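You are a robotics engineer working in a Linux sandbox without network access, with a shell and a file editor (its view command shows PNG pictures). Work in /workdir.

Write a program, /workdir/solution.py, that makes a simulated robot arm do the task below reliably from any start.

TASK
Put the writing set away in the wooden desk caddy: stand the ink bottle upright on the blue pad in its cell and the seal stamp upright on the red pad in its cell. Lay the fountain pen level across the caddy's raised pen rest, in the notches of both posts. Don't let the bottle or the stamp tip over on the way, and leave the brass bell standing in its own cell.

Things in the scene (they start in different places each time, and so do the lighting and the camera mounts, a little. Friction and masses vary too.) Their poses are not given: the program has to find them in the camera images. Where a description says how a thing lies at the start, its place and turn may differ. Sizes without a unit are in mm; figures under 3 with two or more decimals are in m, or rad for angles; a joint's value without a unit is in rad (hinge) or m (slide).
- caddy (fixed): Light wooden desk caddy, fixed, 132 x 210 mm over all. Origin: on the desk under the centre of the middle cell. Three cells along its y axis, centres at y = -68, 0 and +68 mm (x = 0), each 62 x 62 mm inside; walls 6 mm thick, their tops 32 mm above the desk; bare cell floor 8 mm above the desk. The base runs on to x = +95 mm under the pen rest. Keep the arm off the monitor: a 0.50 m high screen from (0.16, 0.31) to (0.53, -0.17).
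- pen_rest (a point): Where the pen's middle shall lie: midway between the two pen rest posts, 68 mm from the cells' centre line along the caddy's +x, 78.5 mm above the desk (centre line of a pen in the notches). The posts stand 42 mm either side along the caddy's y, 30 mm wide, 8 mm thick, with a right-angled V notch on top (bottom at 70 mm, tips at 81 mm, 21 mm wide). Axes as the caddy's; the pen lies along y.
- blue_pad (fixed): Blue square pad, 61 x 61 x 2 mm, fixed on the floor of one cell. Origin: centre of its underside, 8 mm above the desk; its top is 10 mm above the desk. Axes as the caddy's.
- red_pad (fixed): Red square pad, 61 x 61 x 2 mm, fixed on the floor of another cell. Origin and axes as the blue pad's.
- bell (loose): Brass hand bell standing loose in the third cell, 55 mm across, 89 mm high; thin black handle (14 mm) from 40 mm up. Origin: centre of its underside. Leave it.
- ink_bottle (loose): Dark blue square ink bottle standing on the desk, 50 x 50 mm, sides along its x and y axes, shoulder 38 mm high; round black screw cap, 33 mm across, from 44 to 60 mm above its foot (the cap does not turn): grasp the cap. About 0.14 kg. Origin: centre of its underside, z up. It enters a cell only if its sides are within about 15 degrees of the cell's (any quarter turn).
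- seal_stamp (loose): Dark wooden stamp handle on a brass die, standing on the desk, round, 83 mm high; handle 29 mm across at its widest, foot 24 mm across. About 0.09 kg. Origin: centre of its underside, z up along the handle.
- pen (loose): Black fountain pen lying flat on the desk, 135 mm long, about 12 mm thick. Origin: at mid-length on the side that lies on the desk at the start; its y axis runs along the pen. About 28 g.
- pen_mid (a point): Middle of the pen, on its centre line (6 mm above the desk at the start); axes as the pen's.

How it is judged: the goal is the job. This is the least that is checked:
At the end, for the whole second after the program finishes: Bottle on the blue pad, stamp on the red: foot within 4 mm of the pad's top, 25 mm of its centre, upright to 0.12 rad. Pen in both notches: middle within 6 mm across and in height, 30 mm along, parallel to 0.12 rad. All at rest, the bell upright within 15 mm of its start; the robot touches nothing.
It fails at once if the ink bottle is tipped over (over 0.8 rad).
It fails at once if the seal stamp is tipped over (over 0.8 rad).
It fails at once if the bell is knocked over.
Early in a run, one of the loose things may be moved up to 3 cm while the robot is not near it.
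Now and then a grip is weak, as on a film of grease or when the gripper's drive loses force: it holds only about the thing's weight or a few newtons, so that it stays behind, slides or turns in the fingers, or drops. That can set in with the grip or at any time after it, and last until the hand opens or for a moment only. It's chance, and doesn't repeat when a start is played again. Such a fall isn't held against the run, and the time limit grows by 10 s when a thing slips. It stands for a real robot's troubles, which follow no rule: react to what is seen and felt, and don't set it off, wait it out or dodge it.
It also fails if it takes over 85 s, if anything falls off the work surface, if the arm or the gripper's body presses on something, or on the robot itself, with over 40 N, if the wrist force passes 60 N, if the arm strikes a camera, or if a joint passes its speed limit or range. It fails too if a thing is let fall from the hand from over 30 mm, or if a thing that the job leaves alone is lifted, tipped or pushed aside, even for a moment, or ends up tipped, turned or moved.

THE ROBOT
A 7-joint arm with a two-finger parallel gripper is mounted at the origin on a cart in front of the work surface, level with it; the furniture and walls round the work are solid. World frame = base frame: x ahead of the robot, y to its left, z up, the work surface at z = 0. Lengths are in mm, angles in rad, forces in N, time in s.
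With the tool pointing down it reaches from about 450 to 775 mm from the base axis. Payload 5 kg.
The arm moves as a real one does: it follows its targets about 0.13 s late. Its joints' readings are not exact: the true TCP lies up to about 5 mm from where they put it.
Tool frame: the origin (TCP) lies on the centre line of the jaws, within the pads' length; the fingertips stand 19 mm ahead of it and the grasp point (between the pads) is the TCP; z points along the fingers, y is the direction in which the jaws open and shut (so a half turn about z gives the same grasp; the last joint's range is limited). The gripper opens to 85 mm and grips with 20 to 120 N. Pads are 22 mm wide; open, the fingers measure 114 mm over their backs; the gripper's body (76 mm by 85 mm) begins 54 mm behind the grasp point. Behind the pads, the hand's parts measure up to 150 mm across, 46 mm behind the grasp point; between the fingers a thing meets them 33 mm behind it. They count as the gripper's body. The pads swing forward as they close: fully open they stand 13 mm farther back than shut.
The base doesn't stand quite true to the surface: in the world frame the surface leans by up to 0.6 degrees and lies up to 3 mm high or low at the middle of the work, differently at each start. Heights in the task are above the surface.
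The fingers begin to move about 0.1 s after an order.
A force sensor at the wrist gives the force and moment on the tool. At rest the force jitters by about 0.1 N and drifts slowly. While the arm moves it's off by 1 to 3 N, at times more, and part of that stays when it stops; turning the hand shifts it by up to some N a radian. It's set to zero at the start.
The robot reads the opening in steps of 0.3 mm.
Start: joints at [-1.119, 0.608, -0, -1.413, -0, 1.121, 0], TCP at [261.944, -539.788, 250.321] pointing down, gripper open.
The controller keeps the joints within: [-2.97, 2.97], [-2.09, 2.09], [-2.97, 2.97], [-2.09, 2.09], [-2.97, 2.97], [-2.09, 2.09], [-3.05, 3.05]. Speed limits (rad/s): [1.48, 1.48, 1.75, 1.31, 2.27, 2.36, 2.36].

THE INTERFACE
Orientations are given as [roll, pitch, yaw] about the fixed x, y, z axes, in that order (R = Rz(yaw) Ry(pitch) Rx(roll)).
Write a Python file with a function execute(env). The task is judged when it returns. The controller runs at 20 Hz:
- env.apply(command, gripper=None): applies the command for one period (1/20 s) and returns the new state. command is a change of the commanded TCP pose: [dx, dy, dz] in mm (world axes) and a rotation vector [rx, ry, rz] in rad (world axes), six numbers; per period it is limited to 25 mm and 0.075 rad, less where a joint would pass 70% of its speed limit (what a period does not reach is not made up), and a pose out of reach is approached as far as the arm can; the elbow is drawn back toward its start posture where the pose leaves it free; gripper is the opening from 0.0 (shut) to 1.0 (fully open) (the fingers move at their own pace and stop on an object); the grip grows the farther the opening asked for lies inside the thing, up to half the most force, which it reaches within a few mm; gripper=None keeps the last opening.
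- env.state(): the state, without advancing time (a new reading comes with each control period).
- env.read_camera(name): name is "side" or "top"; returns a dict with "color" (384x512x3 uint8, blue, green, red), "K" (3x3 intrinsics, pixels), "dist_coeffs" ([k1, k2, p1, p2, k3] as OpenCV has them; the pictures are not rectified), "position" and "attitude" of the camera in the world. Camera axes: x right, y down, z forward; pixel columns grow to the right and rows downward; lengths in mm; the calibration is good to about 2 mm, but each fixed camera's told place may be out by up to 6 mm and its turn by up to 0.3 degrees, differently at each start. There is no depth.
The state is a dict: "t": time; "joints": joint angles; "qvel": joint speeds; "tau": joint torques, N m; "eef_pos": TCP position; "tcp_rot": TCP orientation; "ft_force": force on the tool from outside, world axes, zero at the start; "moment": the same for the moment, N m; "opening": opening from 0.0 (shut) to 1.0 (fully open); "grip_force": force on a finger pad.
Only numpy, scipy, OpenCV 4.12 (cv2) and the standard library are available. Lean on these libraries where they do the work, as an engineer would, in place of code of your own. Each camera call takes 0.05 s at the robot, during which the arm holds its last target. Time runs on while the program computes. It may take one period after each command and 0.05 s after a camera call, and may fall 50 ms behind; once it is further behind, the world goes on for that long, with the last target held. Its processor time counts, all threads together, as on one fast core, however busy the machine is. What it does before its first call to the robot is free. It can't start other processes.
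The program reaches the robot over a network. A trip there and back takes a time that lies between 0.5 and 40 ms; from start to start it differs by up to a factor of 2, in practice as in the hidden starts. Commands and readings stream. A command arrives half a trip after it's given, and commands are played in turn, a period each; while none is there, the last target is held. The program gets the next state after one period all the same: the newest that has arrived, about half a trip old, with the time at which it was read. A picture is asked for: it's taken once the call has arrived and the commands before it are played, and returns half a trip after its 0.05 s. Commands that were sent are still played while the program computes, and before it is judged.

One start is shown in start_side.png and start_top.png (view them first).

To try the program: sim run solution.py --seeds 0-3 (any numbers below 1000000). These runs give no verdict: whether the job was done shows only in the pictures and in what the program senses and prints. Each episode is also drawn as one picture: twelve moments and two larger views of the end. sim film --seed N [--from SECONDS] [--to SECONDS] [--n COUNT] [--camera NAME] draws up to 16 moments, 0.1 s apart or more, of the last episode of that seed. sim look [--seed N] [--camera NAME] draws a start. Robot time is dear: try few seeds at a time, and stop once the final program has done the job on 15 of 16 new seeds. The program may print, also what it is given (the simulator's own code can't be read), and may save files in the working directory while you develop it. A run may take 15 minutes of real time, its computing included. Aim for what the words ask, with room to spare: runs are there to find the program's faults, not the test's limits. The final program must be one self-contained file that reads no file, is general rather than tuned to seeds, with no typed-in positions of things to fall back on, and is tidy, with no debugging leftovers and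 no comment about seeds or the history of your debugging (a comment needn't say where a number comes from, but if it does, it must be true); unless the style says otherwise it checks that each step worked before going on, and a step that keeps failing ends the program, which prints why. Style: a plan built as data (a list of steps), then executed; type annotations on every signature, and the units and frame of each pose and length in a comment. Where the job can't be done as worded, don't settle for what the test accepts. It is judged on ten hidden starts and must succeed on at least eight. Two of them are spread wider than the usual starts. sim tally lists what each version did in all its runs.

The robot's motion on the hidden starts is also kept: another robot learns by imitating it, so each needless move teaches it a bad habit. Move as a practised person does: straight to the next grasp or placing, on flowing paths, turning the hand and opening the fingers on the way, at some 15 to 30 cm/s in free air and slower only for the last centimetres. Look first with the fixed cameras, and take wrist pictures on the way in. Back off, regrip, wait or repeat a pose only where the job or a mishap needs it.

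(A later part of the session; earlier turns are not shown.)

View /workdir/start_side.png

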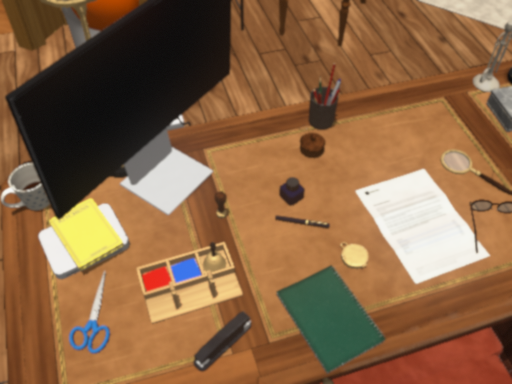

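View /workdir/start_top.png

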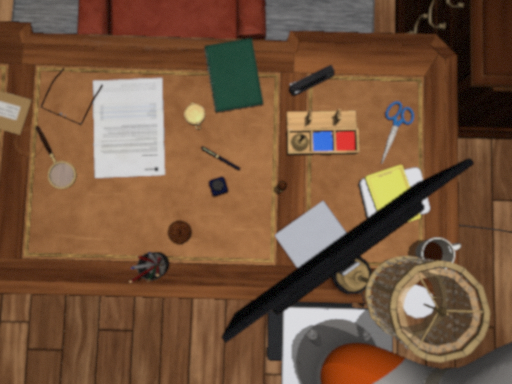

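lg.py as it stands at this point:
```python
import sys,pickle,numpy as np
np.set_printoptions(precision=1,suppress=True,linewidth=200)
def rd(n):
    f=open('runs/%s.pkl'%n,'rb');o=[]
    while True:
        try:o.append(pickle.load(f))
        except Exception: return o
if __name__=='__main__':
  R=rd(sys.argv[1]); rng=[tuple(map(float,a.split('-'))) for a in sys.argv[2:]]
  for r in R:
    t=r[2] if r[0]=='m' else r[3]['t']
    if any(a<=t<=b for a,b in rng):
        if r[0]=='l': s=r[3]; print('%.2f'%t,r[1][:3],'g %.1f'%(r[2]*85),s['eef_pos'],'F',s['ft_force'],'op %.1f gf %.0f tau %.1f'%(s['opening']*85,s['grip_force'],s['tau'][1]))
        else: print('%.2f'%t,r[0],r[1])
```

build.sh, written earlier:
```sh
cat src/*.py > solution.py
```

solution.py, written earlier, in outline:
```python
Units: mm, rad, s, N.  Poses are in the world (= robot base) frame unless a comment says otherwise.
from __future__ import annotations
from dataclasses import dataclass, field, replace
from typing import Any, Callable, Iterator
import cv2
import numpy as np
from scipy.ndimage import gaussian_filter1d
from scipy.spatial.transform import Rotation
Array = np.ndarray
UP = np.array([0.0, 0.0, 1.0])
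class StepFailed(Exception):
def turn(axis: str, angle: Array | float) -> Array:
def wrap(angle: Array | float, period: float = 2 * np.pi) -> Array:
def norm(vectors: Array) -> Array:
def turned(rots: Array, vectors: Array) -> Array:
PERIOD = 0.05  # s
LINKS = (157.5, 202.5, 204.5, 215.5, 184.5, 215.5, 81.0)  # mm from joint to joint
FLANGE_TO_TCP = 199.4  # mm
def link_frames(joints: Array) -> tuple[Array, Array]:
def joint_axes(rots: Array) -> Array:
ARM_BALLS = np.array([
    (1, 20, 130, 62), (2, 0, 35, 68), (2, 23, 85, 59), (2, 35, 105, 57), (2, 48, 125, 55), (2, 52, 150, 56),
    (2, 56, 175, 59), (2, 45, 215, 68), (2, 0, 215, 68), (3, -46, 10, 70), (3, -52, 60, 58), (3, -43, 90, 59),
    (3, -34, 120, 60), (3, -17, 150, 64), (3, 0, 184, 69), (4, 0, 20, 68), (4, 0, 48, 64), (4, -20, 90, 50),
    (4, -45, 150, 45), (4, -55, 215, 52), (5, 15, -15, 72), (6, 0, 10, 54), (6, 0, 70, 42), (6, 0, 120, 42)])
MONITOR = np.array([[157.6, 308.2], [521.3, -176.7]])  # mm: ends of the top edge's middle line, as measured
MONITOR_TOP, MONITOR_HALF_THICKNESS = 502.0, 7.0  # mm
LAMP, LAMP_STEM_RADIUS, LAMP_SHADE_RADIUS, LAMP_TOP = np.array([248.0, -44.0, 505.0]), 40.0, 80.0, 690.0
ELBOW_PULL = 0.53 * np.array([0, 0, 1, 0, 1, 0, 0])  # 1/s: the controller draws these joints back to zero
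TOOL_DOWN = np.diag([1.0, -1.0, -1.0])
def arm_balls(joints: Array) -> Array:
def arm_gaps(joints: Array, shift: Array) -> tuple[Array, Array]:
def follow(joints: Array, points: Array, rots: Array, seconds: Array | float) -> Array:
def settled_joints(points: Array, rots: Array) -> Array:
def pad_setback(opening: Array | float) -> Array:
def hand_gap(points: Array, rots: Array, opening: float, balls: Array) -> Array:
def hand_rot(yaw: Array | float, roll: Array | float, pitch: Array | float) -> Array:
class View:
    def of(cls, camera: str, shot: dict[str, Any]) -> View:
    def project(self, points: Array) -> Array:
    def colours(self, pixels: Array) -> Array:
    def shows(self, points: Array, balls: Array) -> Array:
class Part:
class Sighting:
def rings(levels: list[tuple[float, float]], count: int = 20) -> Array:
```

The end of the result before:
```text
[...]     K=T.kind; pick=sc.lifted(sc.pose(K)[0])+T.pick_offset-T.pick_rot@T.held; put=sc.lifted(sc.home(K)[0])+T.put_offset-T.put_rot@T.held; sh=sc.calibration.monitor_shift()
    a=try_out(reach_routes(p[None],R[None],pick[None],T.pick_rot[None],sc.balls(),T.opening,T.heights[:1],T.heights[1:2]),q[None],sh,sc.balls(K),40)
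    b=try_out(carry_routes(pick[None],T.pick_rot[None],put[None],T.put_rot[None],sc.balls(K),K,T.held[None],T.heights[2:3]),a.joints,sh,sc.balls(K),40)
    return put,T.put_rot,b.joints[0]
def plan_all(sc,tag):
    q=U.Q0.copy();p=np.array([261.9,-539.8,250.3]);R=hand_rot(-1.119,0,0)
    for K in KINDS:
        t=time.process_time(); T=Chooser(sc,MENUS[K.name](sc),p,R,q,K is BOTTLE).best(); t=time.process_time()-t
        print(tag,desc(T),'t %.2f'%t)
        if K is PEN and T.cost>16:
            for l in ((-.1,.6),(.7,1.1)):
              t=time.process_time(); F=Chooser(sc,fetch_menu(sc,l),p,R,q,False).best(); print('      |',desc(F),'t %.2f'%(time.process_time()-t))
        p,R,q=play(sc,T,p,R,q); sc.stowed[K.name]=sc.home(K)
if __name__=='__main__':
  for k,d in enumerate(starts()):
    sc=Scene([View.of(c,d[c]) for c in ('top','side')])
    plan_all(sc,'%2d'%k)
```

```bash
cd /workdir && cat ptest.py util.py build.sh; ls runs | tail -5; sim tally; OMP_NUM_THREADS=1 python3 -c "
from ptest import *
d=starts()[0]
for c in ('top','side'): print(c,d[c]['position'],d[c]['attitude'],d[c]['K'][0])
for k,d in enumerate(starts()):
    sc=Scene([View.of(c,d[c]) for c in ('top','side')])
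    print(k,[ (sc.pose(K)[0][:2].round(),round(sc.pose(K)[1],1)) for K in KINDS], sc.caddy_pose()[0][:2].round(), round(sc.caddy_pose()[1],2), list(sc.cells.values()))
" | sed 's/array//g; s/np.float64//g'
```

View /workdir/start_side.png

View /workdir/start_top.png

```text
import util as U, time, glob, numpy as np, cv2
from solution import *
def starts():
    D=[dict(top=d['top'][0],side=d['side'][0]) for d in U.load()]
    for f in sorted(glob.glob('ex/d*.pkl')): D.append(U.rd(f)[1][0])
    return D
def crop(v,parts,s,w=24,z=5):
    c=v.project(s.point+[0,0,25]); o=np.round(c-w).astype(int)
    im=cv2.resize(cv2.getRectSubPix(v.image,(2*w+1,2*w+1),tuple(map(float,o+w))).clip(0,255).astype(np.uint8),None,fx=z,fy=z,interpolation=cv2.INTER_CUBIC)
    for p in v.project(outline(v,parts,s.point,turn('z',s.yaw))[0]):
        x,y=((p-o+.5)*z).astype(int)
        if 0<=x<im.shape[1] and 0<=y<im.shape[0]: im[y:y+2,x:x+2]=(0,255,0)
    return im
if __name__=='__main__':
  for k,d in enumerate(starts()):
    t=time.process_time()
    V=[View.of(c,d[c]) for c in ('top','side')]
    S,cells=find_caddy(V)
    print(k,'caddy',S[0].point[:2].round(),S[1].point[:2]-S[0].point[:2],'yaw %.3f %.3f sup %.2f %.2f'%(S[0].yaw,S[1].yaw-S[0].yaw,S[0].support,S[1].support),list(cells.values()))
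    for kind in (BOTTLE,STAMP,PEN):
        r=[]
        for p,y in candidates(V[0],kind,4):
            a=look_near(V[0],kind,p,[y],NO_BALLS,3)
            b=a and look_near(V[1],kind,a.point,[a.yaw],NO_BALLS,21)
            if b: r.append((a,b))
        a,b=max(r,key=lambda x:x[0].support+x[1].support)
        print('    ',kind.name[:4],a.point[:2].round(),b.point[:2]-a.point[:2],'%.2f %.3f'%(a.yaw,b.yaw-a.yaw),' '.join('%.2f/%.2f'%(a.support,b.support) for a,b in r))
    print('   t',time.process_time()-t)
import pickle,cv2,numpy as np,glob
from scipy.spatial.transform import Rotation as Rot
def load(): return [pickle.load(open(f,'rb')) for f in sorted(glob.glob('data/g*.pkl'))]
def R(c): return Rot.from_euler('xyz',c['attitude']).as_matrix()
def proj(c,P):
    P=np.asarray(P,float).reshape(-1,3); Q=(P-c['position'])@R(c)
    return cv2.projectPoints(Q,np.zeros(3),np.zeros(3),c['K'],c['dist_coeffs'])[0].reshape(-1,2)
def ray(c,uv):
    n=cv2.undistortPoints(np.array(uv,float).reshape(-1,1,2),c['K'],c['dist_coeffs']).reshape(-1,2)
    d=np.c_[n,np.ones(len(n))]@R(c).T
    return d/np.linalg.norm(d,axis=1,keepdims=True)
def onz(c,uv,z):
    d=ray(c,uv); return c['position']+d*((z-c['position'][2])/d[:,2:3])
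def tri(cs,uvs):
    A=0;b=0
    for c,uv in zip(cs,uvs):
        d=ray(c,uv)[0];M=np.eye(3)-np.outer(d,d);A=A+M;b=b+M@c['position']
    return np.linalg.solve(A,b)
def fk(q):
    T=np.eye(4);out=[]
    for a,ax,d in zip(q,['z','y','z','-y','z','y','z'],[157.5,202.5,204.5,215.5,184.5,215.5,81]):
        A=np.eye(4);A[2,3]=d;A[:3,:3]=Rot.from_euler(ax[-1],-a if ax[0]=='-' else a).as_matrix();T=T@A;out.append(T)
    return out
def rd(n):
    L=[];P=[];f=open(n,'rb')
    while True:
        try: r=pickle.load(f)
        except EOFError: return L,P
        (L.append(r[1:]) if r[0]=='l' else P.append(r[1]))
np.set_printoptions(precision=2,suppress=True,linewidth=220)
def jac(q):
    T=fk(q); p=T[-1][:3,3]+T[-1][:3,2]*199.4
    ax=np.array([t[:3,2] if i%2==0 else t[:3,1]*(-1 if i==3 else 1) for i,t in enumerate(T)])
    return np.vstack([np.cross(ax,p-np.array([t[:3,3] for t in T])).T/1000,ax.T])
Q0=np.array([-1.119, 0.608, -0, -1.413, -0, 1.121, 0])
cat src/*.py > solution.py
cat solution.py dev_tail.txt > dev.py
r131145.pkl
version 1, grab.py: 2 runs, on seeds 0-1; peak wrist force 0 N, highest fall 0 mm, largest shift of a thing to be left alone 0 mm
version 2, grab.py: 14 runs, on seeds 2-15; peak wrist force 0 N, highest fall 0 mm, largest shift of a thing to be left alone 0 mm
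version 3, e1.py: 1 runs, on seeds 0; peak wrist force 0 N, highest fall 0 mm, largest shift of a thing to be left alone 0 mm
version 4, e1.py: 1 runs, on seeds 0; peak wrist force 2 N, highest fall 0 mm, largest shift of a thing to be left alone 0 mm
version 5, e2.py: 1 runs, on seeds 1; peak wrist force 2 N, highest fall 0 mm, largest shift of a thing to be left alone 0 mm
version 6, e3.py: 1 runs, on seeds 3; peak wrist force 7 N, highest fall 0 mm, largest shift of a thing to be left alone 0 mm
version 7, e3.py: 1 runs, on seeds 3; peak wrist force 2 N, highest fall 0 mm, largest shift of a thing to be left alone 0 mm
version 8, e4.py: 1 runs, on seeds 12; peak wrist force 2 N, highest fall 0 mm, largest shift of a thing to be left alone 0 mm
version 9, e4.py: 1 runs, on seeds 1; peak wrist force 2 N, highest fall 0 mm, largest shift of a thing to be left alone 0 mm
version 10, e4.py: 1 runs, on seeds 1; peak wrist force 3 N, highest fall 0 mm, largest shift of a thing to be left alone 0 mm
version 11, e5.py: 10 runs, on seeds 16-25; peak wrist force 2 N, highest fall 0 mm, largest shift of a thing to be left alone 0 mm
version 12, dev.py: 1 runs, on seeds 8; peak wrist force 40 N, highest fall 0 mm, largest shift of a thing to be left alone 0 mm
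The program as it stands hasn't run.
top [ 392.4   254.99 1488.41] [-3.05  0.   -1.57] [497.12   0.   253.92]
side [1285.26   22.05 1104.3 ] [-2.47  0.    1.3 ] [551.15   0.   256.58]
0 [(([413., 214.]), (0.7)), (([417., 397.]), (0.0)), (([554., 371.]), (2.6))] [636.  25.] -0.04 [-68.0, 0.0, 68.0]
1 [(([407., 346.]), (1.3)), (([531., 478.]), (-0.0)), (([615., 263.]), (0.7))] [516. 134.] 0.38 [68.0, -68.0, 0.0]
2 [(([513., 414.]), (1.3)), (([443., 352.]), (0.0)), (([598., 261.]), (2.2))] [600.  66.] 0.0 [68.0, 0.0, -68.0]
3 [(([347., 314.]), (1.3)), (([557., 452.]), (0.0)), (([565., 327.]), (3.0))] [651.  15.] 0.21 [0.0, 68.0, -68.0]
4 [(([536., 250.]), (1.3)), (([490., 353.]), (0.0)), (([605., 367.]), (2.2))] [609.  82.] -0.01 [68.0, -68.0, 0.0]
5 [(([535., 370.]), (0.4)), (([446., 325.]), (-0.0)), (([510., 220.]), (1.1))] [637.  36.] 0.08 [-68.0, 0.0, 68.0]
6 [(([464., 508.]), (0.5)), (([463., 389.]), (-0.0)), (([658., 232.]), (0.8))] [634.  28.] 0.12 [68.0, 0.0, -68.0]
7 [(([342., 271.]), (1.1)), (([559., 303.]), (-0.0)), (([554., 363.]), (2.4))] [629. 109.] 0.06 [0.0, 68.0, -68.0]
8 [(([362., 369.]), (0.4)), (([428., 324.]), (0.0)), (([609., 352.]), (2.1))] [556.  96.] 0.31 [68.0, 0.0, -68.0]
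9 [(([528., 169.]), (0.9)), (([458., 468.]), (-0.0)), (([533., 375.]), (2.3))] [647.  11.] 0.31 [0.0, -68.0, 68.0]
10 [(([381., 354.]), (0.5)), (([455., 380.]), (-0.0)), (([567., 312.]), (2.5))] [601. 101.] 0.02 [68.0, 0.0, -68.0]
11 [(([345., 312.]), (1.0)), (([434., 362.]), (-0.0)), (([504., 292.]), (1.5))] [598. 124.] -0.03 [-68.0, 68.0, 0.0]
12 [(([348., 321.]), (0.6)), (([422., 336.]), (0.0)), (([576., 400.]), (1.1))] [541. 216.] 0.03 [68.0, -68.0, 0.0]
13 [(([556., 371.]), (0.8)), (([482., 267.]), (-0.0)), (([503., 436.]), (2.5))] [632. 139.] 0.08 [0.0, -68.0, 68.0]
14 [(([404., 325.]), (1.1)), (([478., 205.]), (0.0)), (([666., 263.]), (0.3))] [585.  63.] 0.35 [68.0, 0.0, -68.0]
15 [(([414., 369.]), (0.9)), (([501., 200.]), (0.0)), (([575., 427.]), (0.5))] [582.  94.] -0.03 [-68.0, 0.0, 68.0]
16 [(([434., 306.]), (0.2)), (([473., 246.]), (0.0)), (([525., 376.]), (1.2))] [609. 101.] 0.11 [68.0, -68.0, 0.0]
17 [(([528., 458.]), (0.2)), (([337., 355.]), (-0.0)), (([601., 244.]), (0.4))] [637.  21.] 0.2 [68.0, 0.0, -68.0]
18 [(([393., 271.]), (1.1)), (([533., 427.]), (-0.0)), (([487., 360.]), (1.7))] [578. 188.] -0.01 [0.0, 68.0, -68.0]
19 [(([508., 390.]), (-0.0)), (([394., 379.]), (0.0)), (([609., 253.]), (3.0))] [614.  50.] 0.25 [-68.0, 0.0, 68.0]
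20 [(([418., 337.]), (0.6)), (([602., 367.]), (-0.0)), (([654., 220.]), (1.7))] [611.  48.] -0.0 [-68.0, 68.0, 0.0]
21 [(([525., 350.]), (1.4)), (([350., 348.]), (-0.0)), (([547., 234.]), (0.6))] [648.  15.] 0.18 [0.0, -68.0, 68.0]
22 [(([338., 326.]), (1.4)), (([443., 231.]), (0.0)), (([523., 346.]), (0.4))] [562. 147.] 0.11 [68.0, 0.0, -68.0]
```

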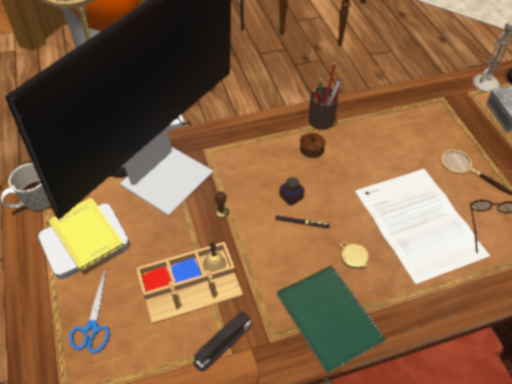

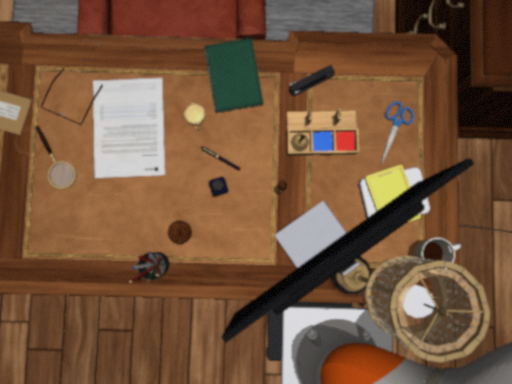

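```bash
cd /workdir && OMP_NUM_THREADS=1 python3 -c "
from lg import *
from solution import *
np.set_printoptions(precision=3,suppress=True,linewidth=200)
R=rd('r131145'); L=[r[3] for r in R if r[0]=='l']
print([(r[1],round(r[2],2)) for r in R if r[0]=='m'])
for i,s in enumerate(L):
    if norm(s['ft_force'])>7:
        F=s['ft_force']-L[i-4]['ft_force']; M=s['moment']-L[i-4]['moment']; z=Rotation.from_euler('xyz',s['tcp_rot']).as_matrix()[:,2]
        print('%.2f'%s['t'],F,M,'arm',np.cross(F,M)/(F@F)*1000,'z',z,s['eef_pos'])
print(np.array([s['moment'] for s in L[100:300:8]]))
"; python3 lg.py r131145 7-13.5
```

```text
[('choose', 0.0), ('reach', 0.0), ('choose', 6.22), ('grip', 11.49), ('carry', 12.01), ('release', 16.93), ('choose', 17.25), ('reach', 17.25), ('grip', 20.98), ('carry', 21.5), ('release', 23.95), ('choose', 24.27), ('reach', 24.27), ('grip', 28.23), ('carry', 28.69)]
12.01 [-2.032  0.648 10.447] [-0.701  0.185 -0.144] arm [-17.793 -66.944   0.691] z [ 0.115 -0.395 -0.911] [374.812 378.858  66.263]
12.06 [-2.123  0.644 10.186] [-0.699  0.173 -0.137] arm [-17.03  -68.152   0.762] z [ 0.115 -0.395 -0.911] [374.809 378.854  66.264]
12.11 [-1.945  0.854 10.032] [-0.696  0.195 -0.151] arm [-19.874 -69.224   2.037] z [ 0.115 -0.395 -0.911] [374.812 378.849  66.267]
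16.88 [-4.752  2.481 20.646] [-1.366  0.527 -0.332] arm [-25.719 -65.445   1.946] z [ 0.067 -0.406 -0.912] [555.517 100.85   75.718]
16.93 [-7.795  3.402 39.794] [-2.622  0.975 -0.565] arm [-24.589 -65.666   0.798] z [ 0.067 -0.406 -0.911] [555.679 100.785  75.517]
16.98 [-4.504  0.359 21.947] [-1.66   0.579 -0.361] arm [-25.562 -75.785  -4.006] z [ 0.067 -0.406 -0.911] [555.728 100.745  75.663]
21.50 [-0.698  0.364  7.948] [-0.385  0.152 -0.046] arm [-19.152 -48.458   0.538] z [ 0.005 -0.26  -0.965] [427.575 325.013  74.502]
21.55 [-0.811  0.206  7.65 ] [-0.36   0.13  -0.019] arm [-16.9   -46.769  -0.531] z [ 0.005 -0.26  -0.965] [427.576 325.007  74.501]
21.60 [-0.67   0.207  7.769] [-0.37   0.121 -0.043] arm [-15.624 -47.71   -0.076] z [ 0.005 -0.26  -0.965] [427.573 325.009  74.504]
23.90 [-3.313  0.854 29.816] [-1.21   1.093 -0.175] arm [-36.356 -40.691  -2.874] z [-0.051 -0.256 -0.965] [535.428 162.341  84.061]
23.95 [-6.344  1.126 47.317] [-1.967  1.974 -0.327] arm [-41.119 -41.735  -4.52 ] z [-0.051 -0.256 -0.965] [535.622 162.365  83.879]
24.00 [-5.631  0.22  29.398] [-1.2    1.525 -0.255] arm [-50.107 -40.963  -9.292] z [-0.051 -0.256 -0.965] [535.655 162.376  84.07 ]
24.05 [-2.695 -0.161 13.629] [-0.536  0.849 -0.156] arm [-59.801 -40.019 -12.296] z [-0.051 -0.255 -0.965] [535.566 162.409  84.263]
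28.12 [-3.288 -1.63  10.399] [0.117 0.026 0.052] arm [-2.949 11.423  0.858] z [ 0.335  0.132 -0.933] [590.308 346.704  23.418]
28.18 [-10.675  -5.438  27.282] [-0.046  0.659  0.112] arm [-20.944  -0.08   -8.211] z [ 0.335  0.132 -0.933] [590.417 346.836  22.943]
28.23 [-10.365  -5.745  23.06 ] [-0.257  0.776  0.064] arm [-27.156  -7.823 -14.155] z [ 0.335  0.132 -0.933] [590.428 346.866  23.074]
28.27 [-5.324 -2.871 10.797] [-0.173  0.482  0.033] arm [-34.606 -11.046 -19.999] z [ 0.335  0.131 -0.933] [590.384 346.793  23.436]
[[ 0.463  0.125  0.001]
 [ 0.463  0.127 -0.006]
 [ 0.408  0.132 -0.005]
 [ 0.482  0.119  0.016]
 [ 0.452  0.127  0.001]
 [ 0.452  0.131  0.011]
 [ 0.466  0.114  0.01 ]
 [ 0.444  0.126  0.003]
 [ 0.455  0.128  0.   ]
 [ 0.456  0.129  0.003]
 [ 0.45   0.126  0.024]
 [ 0.45   0.126  0.005]
 [ 0.452  0.124 -0.009]
 [ 0.453  0.13   0.007]
 [ 0.457  0.119  0.003]
 [ 0.601  0.171 -0.004]
 [ 0.592  0.168 -0.008]
 [ 0.65   0.205 -0.009]
 [ 0.583  0.136 -0.008]
 [ 0.567  0.111  0.011]
 [ 0.568  0.085  0.01 ]
 [ 0.589  0.073  0.017]
 [ 0.584  0.088  0.006]
 [ 0.591  0.096  0.002]
 [ 0.591  0.082  0.004]]
7.04 [  1.7   0.9 -12.6] g 52.0 [366.8 374.7 211.4] F [0.1 1.5 1. ] op 52.0 gf 0 tau -51.4
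7.09 [  1.4   0.7 -11.8] g 52.0 [368.5 375.6 199.9] F [-0.1  1.1  0.6] op 52.0 gf 0 tau -56.0
7.14 [  1.1   0.6 -10.7] g 52.0 [370.1 376.4 187.9] F [0.4 1.2 0.3] op 52.0 gf 0 tau -60.4
7.19 [ 0.7  0.4 -9.5] g 52.0 [371.5 377.1 176.3] F [ 0.   0.8 -0.8] op 52.0 gf 0 tau -63.7
7.24 [ 0.4  0.2 -8.4] g 52.0 [372.7 377.7 165.4] F [ 0.2  0.2 -1.2] op 52.0 gf 0 tau -65.7
7.29 [ 0.2  0.1 -7.7] g 52.0 [373.5 378.1 155.4] F [ 0.7  0.8 -1.7] op 52.0 gf 0 tau -66.3
7.34 [ 0.   0.  -0.8] g 52.0 [374.1 378.4 146.4] F [ 0.5  0.6 -2.4] op 52.0 gf 0 tau -73.3
7.39 [ 0.   0.  -0.8] g 52.0 [374.4 378.5 139.6] F [-0.6  0.2 -2.8] op 52.0 gf 0 tau -76.6
7.44 [ 0.   0.  -0.8] g 52.0 [374.5 378.5 135.5] F [-0.5  0.5 -1.4] op 52.0 gf 0 tau -71.3
7.49 [ 0.   0.  -0.8] g 52.0 [374.6 378.6 133.2] F [-0.2  0.9  0.6] op 52.0 gf 0 tau -66.5
7.54 [ 0.   0.  -0.8] g 52.0 [374.7 378.7 131.7] F [0.3 0.5 0.3] op 52.0 gf 0 tau -64.0
7.59 [ 0.   0.  -0.8] g 52.0 [374.7 378.7 130.6] F [0.2 0.7 0.5] op 52.0 gf 0 tau -63.0
7.64 [ 0.   0.  -0.8] g 52.0 [374.8 378.7 129.7] F [-0.1  1.   0.3] op 52.0 gf 0 tau -62.5
7.69 [-0.   0.  -0.8] g 52.0 [374.8 378.8 128.8] F [-0.3  0.5  0.3] op 52.0 gf 0 tau -62.3
7.74 [-0.   0.  -0.8] g 52.0 [374.8 378.8 128. ] F [0.1 0.8 0.6] op 52.0 gf 0 tau -62.3
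7.79 [-0.   0.  -0.8] g 52.0 [374.8 378.8 127.2] F [-0.   0.9  0.4] op 52.0 gf 0 tau -62.2
7.84 [-0.   0.  -0.8] g 52.0 [374.8 378.8 126.4] F [-0.4  0.7  0.5] op 52.0 gf 0 tau -62.2
7.89 [-0.   0.  -0.8] g 52.0 [374.8 378.8 125.6] F [0.1 0.4 0.2] op 52.0 gf 0 tau -62.3
7.94 [-0.   0.  -0.8] g 52.0 [374.8 378.8 124.8] F [-0.   0.2  0.1] op 52.0 gf 0 tau -62.3
7.99 [-0.   0.  -0.8] g 52.0 [374.8 378.8 124. ] F [0.1 0.6 0.5] op 52.0 gf 0 tau -62.3
8.04 [-0.   0.  -0.8] g 52.0 [374.8 378.8 123.2] F [-0.   0.2  0.2] op 52.0 gf 0 tau -62.3
8.09 [-0.   0.  -0.8] g 52.0 [374.8 378.8 122.4] F [-0.3  0.3  0.6] op 52.0 gf 0 tau -62.4
8.14 [-0.   0.  -0.8] g 52.0 [374.8 378.8 121.6] F [-0.3  0.4  0.1] op 52.0 gf 0 tau -62.4
8.19 [-0.   0.  -0.8] g 52.0 [374.8 378.8 120.8] F [-0.3 -0.2  0.3] op 52.0 gf 0 tau -62.4
8.24 [-0.   0.  -0.8] g 52.0 [374.8 378.8 120. ] F [0.1 0.6 0.1] op 52.0 gf 0 tau -62.4
8.29 [-0.   0.  -0.8] g 52.0 [374.8 378.8 119.2] F [-0.1  0.4  0.1] op 52.0 gf 0 tau -62.5
8.34 [-0.   0.  -0.8] g 52.0 [374.8 378.8 118.3] F [0.3 0.4 0.1] op 52.0 gf 0 tau -62.5
8.39 [-0.   0.  -0.8] g 52.0 [374.8 378.8 117.6] F [0.1 0.4 0.2] op 52.0 gf 0 tau -62.5
8.44 [-0.   0.  -0.8] g 52.0 [374.8 378.8 116.8] F [-0.   0.8  0.2] op 52.0 gf 0 tau -62.5
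8.49 [-0.   0.  -0.8] g 52.0 [374.8 378.8 115.9] F [-0.1  1.1  0.1] op 52.0 gf 0 tau -62.6
8.54 [-0.   0.  -0.8] g 52.0 [374.8 378.8 115.1] F [-0.2  0.9  0.5] op 52.0 gf 0 tau -62.6
8.59 [-0.   0.  -0.8] g 52.0 [374.8 378.8 114.3] F [-0.3  0.3  0.2] op 52.0 gf 0 tau -62.6
8.64 [-0.   0.  -0.8] g 52.0 [374.8 378.8 113.5] F [-0.1  0.4  0.4] op 52.0 gf 0 tau -62.6
8.69 [-0.   0.  -0.8] g 52.0 [374.8 378.8 112.7] F [0.3 0.5 0.3] op 52.0 gf 0 tau -62.7
8.74 [-0.   0.  -0.8] g 52.0 [374.8 378.8 111.9] F [-0.3  1.2  0.3] op 52.0 gf 0 tau -62.7
8.79 [-0.   0.  -0.8] g 52.0 [374.8 378.8 111.1] F [-0.1  0.8  0.4] op 52.0 gf 0 tau -62.7
8.84 [-0.   0.  -0.8] g 52.0 [374.8 378.8 110.3] F [ 0.   1.  -0.1] op 52.0 gf 0 tau -62.7
8.89 [-0.   0.  -0.8] g 52.0 [374.8 378.8 109.5] F [ 0.3  1.1 -0. ] op 52.0 gf 0 tau -62.7
8.94 [-0.   0.  -0.8] g 52.0 [374.8 378.8 108.7] F [0.2 0.9 0.2] op 52.0 gf 0 tau -62.8
8.99 [-0.   0.  -0.8] g 52.0 [374.8 378.8 107.9] F [0.6 0.5 0.3] op 52.0 gf 0 tau -62.8
9.04 [-0.   0.  -0.8] g 52.0 [374.8 378.8 107.1] F [ 0.6  0.5 -0.1] op 52.0 gf 0 tau -62.8
9.09 [-0.   0.  -0.8] g 52.0 [374.8 378.8 106.3] F [0.3 0.4 0.7] op 52.0 gf 0 tau -62.8
9.14 [-0.   0.  -0.8] g 52.0 [374.8 378.8 105.5] F [0.4 0.1 0.2] op 52.0 gf 0 tau -62.9
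9.19 [-0.   0.  -0.8] g 52.0 [374.8 378.8 104.7] F [ 0.   0.5 -0.2] op 52.0 gf 0 tau -62.9
9.24 [-0.   0.  -0.8] g 52.0 [374.8 378.8 103.9] F [-0.1  0.6  0.2] op 52.0 gf 0 tau -62.9
9.29 [-0.   0.  -0.8] g 52.0 [374.8 378.8 103.1] F [-0.   0.8  0.2] op 52.0 gf 0 tau -62.9
9.34 [-0.   0.  -0.8] g 52.0 [374.8 378.8 102.3] F [-0.2  0.8  0.1] op 52.0 gf 0 tau -63.0
9.39 [-0.   0.  -0.8] g 52.0 [374.8 378.8 101.5] F [0.2 0.7 0.3] op 52.0 gf 0 tau -63.0
9.44 [-0.   0.  -0.8] g 52.0 [374.8 378.8 100.7] F [-0.4  0.9 -0.4] op 52.0 gf 0 tau -63.0
9.49 [-0.   0.  -0.8] g 52.0 [374.8 378.8  99.9] F [-0.8  1.3  0.2] op 52.0 gf 0 tau -63.0
9.54 [-0.   0.  -0.8] g 52.0 [374.8 378.8  99.1] F [-0.5  1.  -0.1] op 52.0 gf 0 tau -63.1
9.59 [-0.   0.  -0.8] g 52.0 [374.8 378.8  98.3] F [ 0.   1.2 -0. ] op 52.0 gf 0 tau -63.1
9.64 [-0.   0.  -0.8] g 52.0 [374.8 378.8  97.5] F [-0.4  0.7  0.1] op 52.0 gf 0 tau -63.1
9.69 [-0.   0.  -0.8] g 52.0 [374.8 378.8  96.7] F [-0.   0.6  0.3] op 52.0 gf 0 tau -63.1
9.74 [-0.   0.  -0.8] g 52.0 [374.8 378.8  95.9] F [0.  0.9 0.3] op 52.0 gf 0 tau -63.2
9.79 [-0.   0.  -0.8] g 52.0 [374.8 378.8  95.1] F [0.2 0.3 0.8] op 52.0 gf 0 tau -63.2
9.84 [-0.   0.  -0.8] g 52.0 [374.8 378.8  94.3] F [0.3 0.8 0.6] op 52.0 gf 0 tau -63.2
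9.89 [-0.   0.  -0.8] g 52.0 [374.8 378.8  93.5] F [0.1 0.6 0.2] op 52.0 gf 0 tau -63.2
9.94 [-0.   0.  -0.8] g 52.0 [374.8 378.8  92.7] F [0.4 0.8 0.3] op 52.0 gf 0 tau -63.3
9.99 [-0.   0.  -0.8] g 52.0 [374.8 378.8  91.9] F [-0.1  0.5  0. ] op 52.0 gf 0 tau -63.3
10.04 [-0.   0.  -0.8] g 52.0 [374.8 378.8  91.1] F [-0.3  0.7 -0.2] op 52.0 gf 0 tau -63.3
10.09 [-0.   0.  -0.8] g 52.0 [374.8 378.8  90.3] F [-0.5  0.8  0.3] op 52.0 gf 0 tau -63.4
10.14 [-0.   0.  -0.8] g 52.0 [374.8 378.8  89.5] F [-0.2  0.6  0.5] op 52.0 gf 0 tau -63.4
10.19 [-0.   0.  -0.8] g 52.0 [374.8 378.8  88.7] F [-0.4  0.6  0.2] op 52.0 gf 0 tau -63.4
10.24 [-0.   0.  -0.8] g 52.0 [374.8 378.8  87.9] F [0.1 0.7 0.2] op 52.0 gf 0 tau -63.4
10.29 [-0.   0.  -0.8] g 52.0 [374.8 378.8  87.1] F [-0.1  0.9  0.9] op 52.0 gf 0 tau -63.4
10.34 [-0.   0.  -0.8] g 52.0 [374.8 378.8  86.3] F [0.2 0.4 0.1] op 52.0 gf 0 tau -63.5
10.39 [-0.   0.  -0.8] g 52.0 [374.8 378.8  85.5] F [0.  0.9 0.1] op 52.0 gf 0 tau -63.5
10.44 [-0.   0.  -0.8] g 52.0 [374.8 378.8  84.7] F [-0.1  0.5  0.3] op 52.0 gf 0 tau -63.5
10.49 [-0.   0.  -0.8] g 52.0 [374.8 378.8  83.9] F [-0.2  0.6 -0.1] op 52.0 gf 0 tau -63.6
10.54 [-0.   0.  -0.8] g 52.0 [374.8 378.8  83.1] F [-0.1  0.8  0.3] op 52.0 gf 0 tau -63.6
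10.59 [-0.   0.  -0.8] g 52.0 [374.8 378.8  82.3] F [0.  0.7 0.4] op 52.0 gf 0 tau -63.6
10.64 [-0.   0.  -0.8] g 52.0 [374.8 378.8  81.5] F [0.2 0.6 0.8] op 52.0 gf 0 tau -63.6
10.69 [-0.   0.  -0.8] g 52.0 [374.8 378.8  80.7] F [-0.3  1.1  0.5] op 52.0 gf 0 tau -63.7
10.74 [-0.   0.  -0.8] g 52.0 [374.8 378.8  79.9] F [0.3 0.1 0.3] op 52.0 gf 0 tau -63.7
10.79 [-0.   0.  -0.8] g 52.0 [374.8 378.8  79.1] F [0.3 0.6 0.3] op 52.0 gf 0 tau -63.7
10.84 [-0.   0.  -0.8] g 52.0 [374.8 378.8  78.3] F [-0.   0.3  0.3] op 52.0 gf 0 tau -63.7
10.89 [-0.   0.  -0.8] g 52.0 [374.8 378.8  77.5] F [ 0.   0.3 -0.1] op 52.0 gf 0 tau -63.8
10.94 [-0.   0.  -0.8] g 52.0 [374.8 378.8  76.7] F [-0.3  0.4  0.2] op 52.0 gf 0 tau -63.8
10.99 [-0.   0.  -0.8] g 52.0 [374.8 378.8  75.9] F [0.1 0.8 0.4] op 52.0 gf 0 tau -63.8
11.04 [-0.   0.  -0.8] g 52.0 [374.8 378.8  75.1] F [-0.3  0.9  0.2] op 52.0 gf 0 tau -63.8
11.09 [-0.   0.  -0.8] g 52.0 [374.8 378.8  74.3] F [-0.2  0.7  0.1] op 52.0 gf 0 tau -63.9
11.14 [-0.   0.  -0.8] g 52.0 [374.8 378.8  73.5] F [-0.1  0.8 -0.4] op 52.0 gf 0 tau -63.9
11.19 [-0.   0.  -0.8] g 52.0 [374.8 378.8  72.7] F [-0.2  0.9  0. ] op 52.0 gf 0 tau -63.9
11.24 [-0.   0.  -0.8] g 52.0 [374.8 378.8  71.9] F [-0.2  1.  -0.3] op 52.0 gf 0 tau -63.9
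11.29 [-0.   0.  -0.8] g 52.0 [374.8 378.8  71.1] F [0.  0.9 0.3] op 52.0 gf 0 tau -64.0
11.34 [-0.   0.  -0.8] g 52.0 [374.8 378.8  70.3] F [0.2 0.4 0.1] op 52.0 gf 0 tau -64.0
11.39 [-0.   0.  -0.8] g 52.0 [374.8 378.8  69.5] F [ 0.1  0.5 -0.3] op 52.0 gf 0 tau -64.0
11.44 [-0.   0.  -0.8] g 52.0 [374.8 378.8  68.7] F [-0.3  0.9 -0.1] op 52.0 gf 0 tau -64.0
11.49 [-0.   0.  -0.7] g 52.0 [374.8 378.8  67.9] F [ 0.3  0.5 -0.2] op 52.0 gf 0 tau -64.2
11.49 m grip
11.54 [0. 0. 0.] g 48.0 [374.8 378.8  67.2] F [ 0.2  0.2 -0.2] op 52.0 gf 0 tau -65.2
11.59 [0. 0. 0.] g 44.0 [374.8 378.8  66.6] F [ 0.1  0.3 -0.1] op 52.0 gf 0 tau -65.8
11.64 [0. 0. 0.] g 40.0 [374.8 378.8  66.3] F [ 0.1  0.2 -0.3] op 48.5 gf 0 tau -65.2
11.69 [0. 0. 0.] g 36.0 [374.8 378.8  66.1] F [ 0.   0.3 -0.1] op 44.6 gf 0 tau -64.7
11.74 [0. 0. 0.] g 32.0 [374.8 378.8  66. ] F [ 0.2  0.3 -0. ] op 40.5 gf 0 tau -64.4
11.79 [0. 0. 0.] g 28.0 [374.8 378.8  66. ] F [0.1 0.2 0.2] op 36.4 gf 0 tau -64.3
11.84 [0. 0. 0.] g 25.0 [374.8 378.8  66. ] F [0.2 0.3 0.2] op 32.5 gf 0 tau -64.2
11.90 c top
11.96 c side
12.01 [0. 0. 0.] g 25.0 [374.8 378.9  66.3] F [-2.   0.9 10.3] op 30.2 gf 58 tau -59.0
12.01 m carry
12.06 [0. 0. 0.] g 25.0 [374.8 378.9  66.3] F [-1.9  1.  10.2] op 30.2 gf 58 tau -58.9
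12.11 [-0.  -0.   0.3] g 25.0 [374.8 378.8  66.3] F [-1.8  1.1 10.2] op 30.2 gf 58 tau -59.3
12.16 [-0.  -0.   0.8] g 25.0 [374.8 378.9  66.3] F [-1.7  0.9  6.6] op 30.2 gf 59 tau -61.6
12.21 [-0.  -0.   1.6] g 25.0 [374.8 378.8  66.4] F [ 0.1  0.4 -2. ] op 30.2 gf 59 tau -67.9
12.26 [-0.  -0.   2.8] g 25.0 [374.7 378.8  67. ] F [ 0.   0.3 -1.6] op 30.2 gf 59 tau -69.6
12.31 [ 0.  -0.   4.2] g 25.0 [374.7 378.7  68.4] F [ 0.2  0.7 -2. ] op 30.2 gf 59 tau -70.8
12.36 [ 0.  -0.   5.4] g 25.0 [374.7 378.7  70.8] F [ 0.2  0.6 -2.1] op 30.2 gf 59 tau -71.5
12.41 [ 0.  -0.   6.2] g 25.0 [374.7 378.7  74.4] F [-0.2 -0.4 -2.9] op 30.2 gf 59 tau -71.1
12.46 [ 0.  -0.   6.7] g 25.0 [374.7 378.7  79. ] F [ 0.5  0.5 -1.9] op 30.2 gf 59 tau -69.8
12.51 [ 0. -0.  7.] g 25.0 [374.7 378.7  84.6] F [-0.   0.5 -2.4] op 30.2 gf 59 tau -68.1
12.56 [ 0. -0.  7.] g 25.0 [374.8 378.8  90.8] F [-0.1  0.9 -2.2] op 30.2 gf 59 tau -66.3
12.61 [ 0. -0.  7.] g 25.0 [374.8 378.8  97.4] F [-0.2  0.7 -1.9] op 30.2 gf 59 tau -64.9
12.66 [ 0. -0.  7.] g 25.0 [374.8 378.8 104.2] F [-0.6  0.7 -1.2] op 30.2 gf 59 tau -64.0
12.71 [ 0. -0.  7.] g 25.0 [374.8 378.8 111.2] F [-0.2  0.6 -2. ] op 30.2 gf 59 tau -63.5
12.76 [ 0. -0.  7.] g 25.0 [374.8 378.8 118.1] F [ 0.2  1.2 -1.6] op 30.2 gf 59 tau -63.1
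12.81 [ 0.3 -0.5  6.8] g 25.0 [374.8 378.8 125.1] F [ 0.   0.7 -0.9] op 30.2 gf 59 tau -62.8
12.86 [ 0.9 -1.4  6.5] g 25.0 [374.9 378.7 132. ] F [ 0.4  0.3 -1.3] op 30.2 gf 59 tau -62.4
12.91 [ 1.8 -2.8  5.9] g 25.0 [375.3 378.2 138.8] F [-0.1  1.7 -2.1] op 30.2 gf 59 tau -62.1
12.96 [ 3.1 -4.7  5.2] g 25.0 [376.1 376.9 145.4] F [-0.2  1.4 -1.5] op 30.2 gf 59 tau -61.8
13.01 [ 4.4 -6.8  4.4] g 25.0 [377.7 374.5 151.4] F [-0.8  1.1 -1.4] op 30.2 gf 59 tau -61.3
13.06 [ 5.6 -8.6  3.7] g 25.0 [380.3 370.5 156.9] F [-1.   1.8 -1.2] op 30.2 gf 59 tau -60.7
13.11 [  6.4 -10.    3.2] g 25.0 [384.1 364.7 161.7] F [-0.6  2.6 -1.3] op 30.2 gf 59 tau -60.0
13.16 [  7.  -10.8   2.7] g 25.0 [389.  357.2 165.8] F [ 0.3  2.1 -0.9] op 30.2 gf 59 tau -59.1
13.21 [  7.2 -11.1   2.2] g 25.0 [394.8 348.3 169.4] F [-1.6  1.3 -2.4] op 30.2 gf 59 tau -58.1
13.26 [  7.2 -11.2   1.8] g 25.0 [401.3 338.3 172.4] F [ 0.   1.9 -1.5] op 30.2 gf 59 tau -57.0
13.31 [  7.3 -11.2   1.2] g 25.0 [408.2 327.8 174.9] F [ 0.   2.2 -0.4] op 30.2 gf 59 tau -56.0
13.36 [  7.3 -11.3   0.7] g 25.0 [415.3 316.8 176.9] F [-0.4  1.3 -1.8] op 30.2 gf 59 tau -55.2
13.41 [  7.3 -11.3   0.4] g 25.0 [422.5 305.8 178.4] F [-0.6  0.4 -0.6] op 30.2 gf 59 tau -54.8
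13.46 [  7.3 -11.3   0.1] g 25.0 [429.7 294.6 179.4] F [-0.5  0.7 -1.1] op 30.2 gf 59 tau -54.7
```

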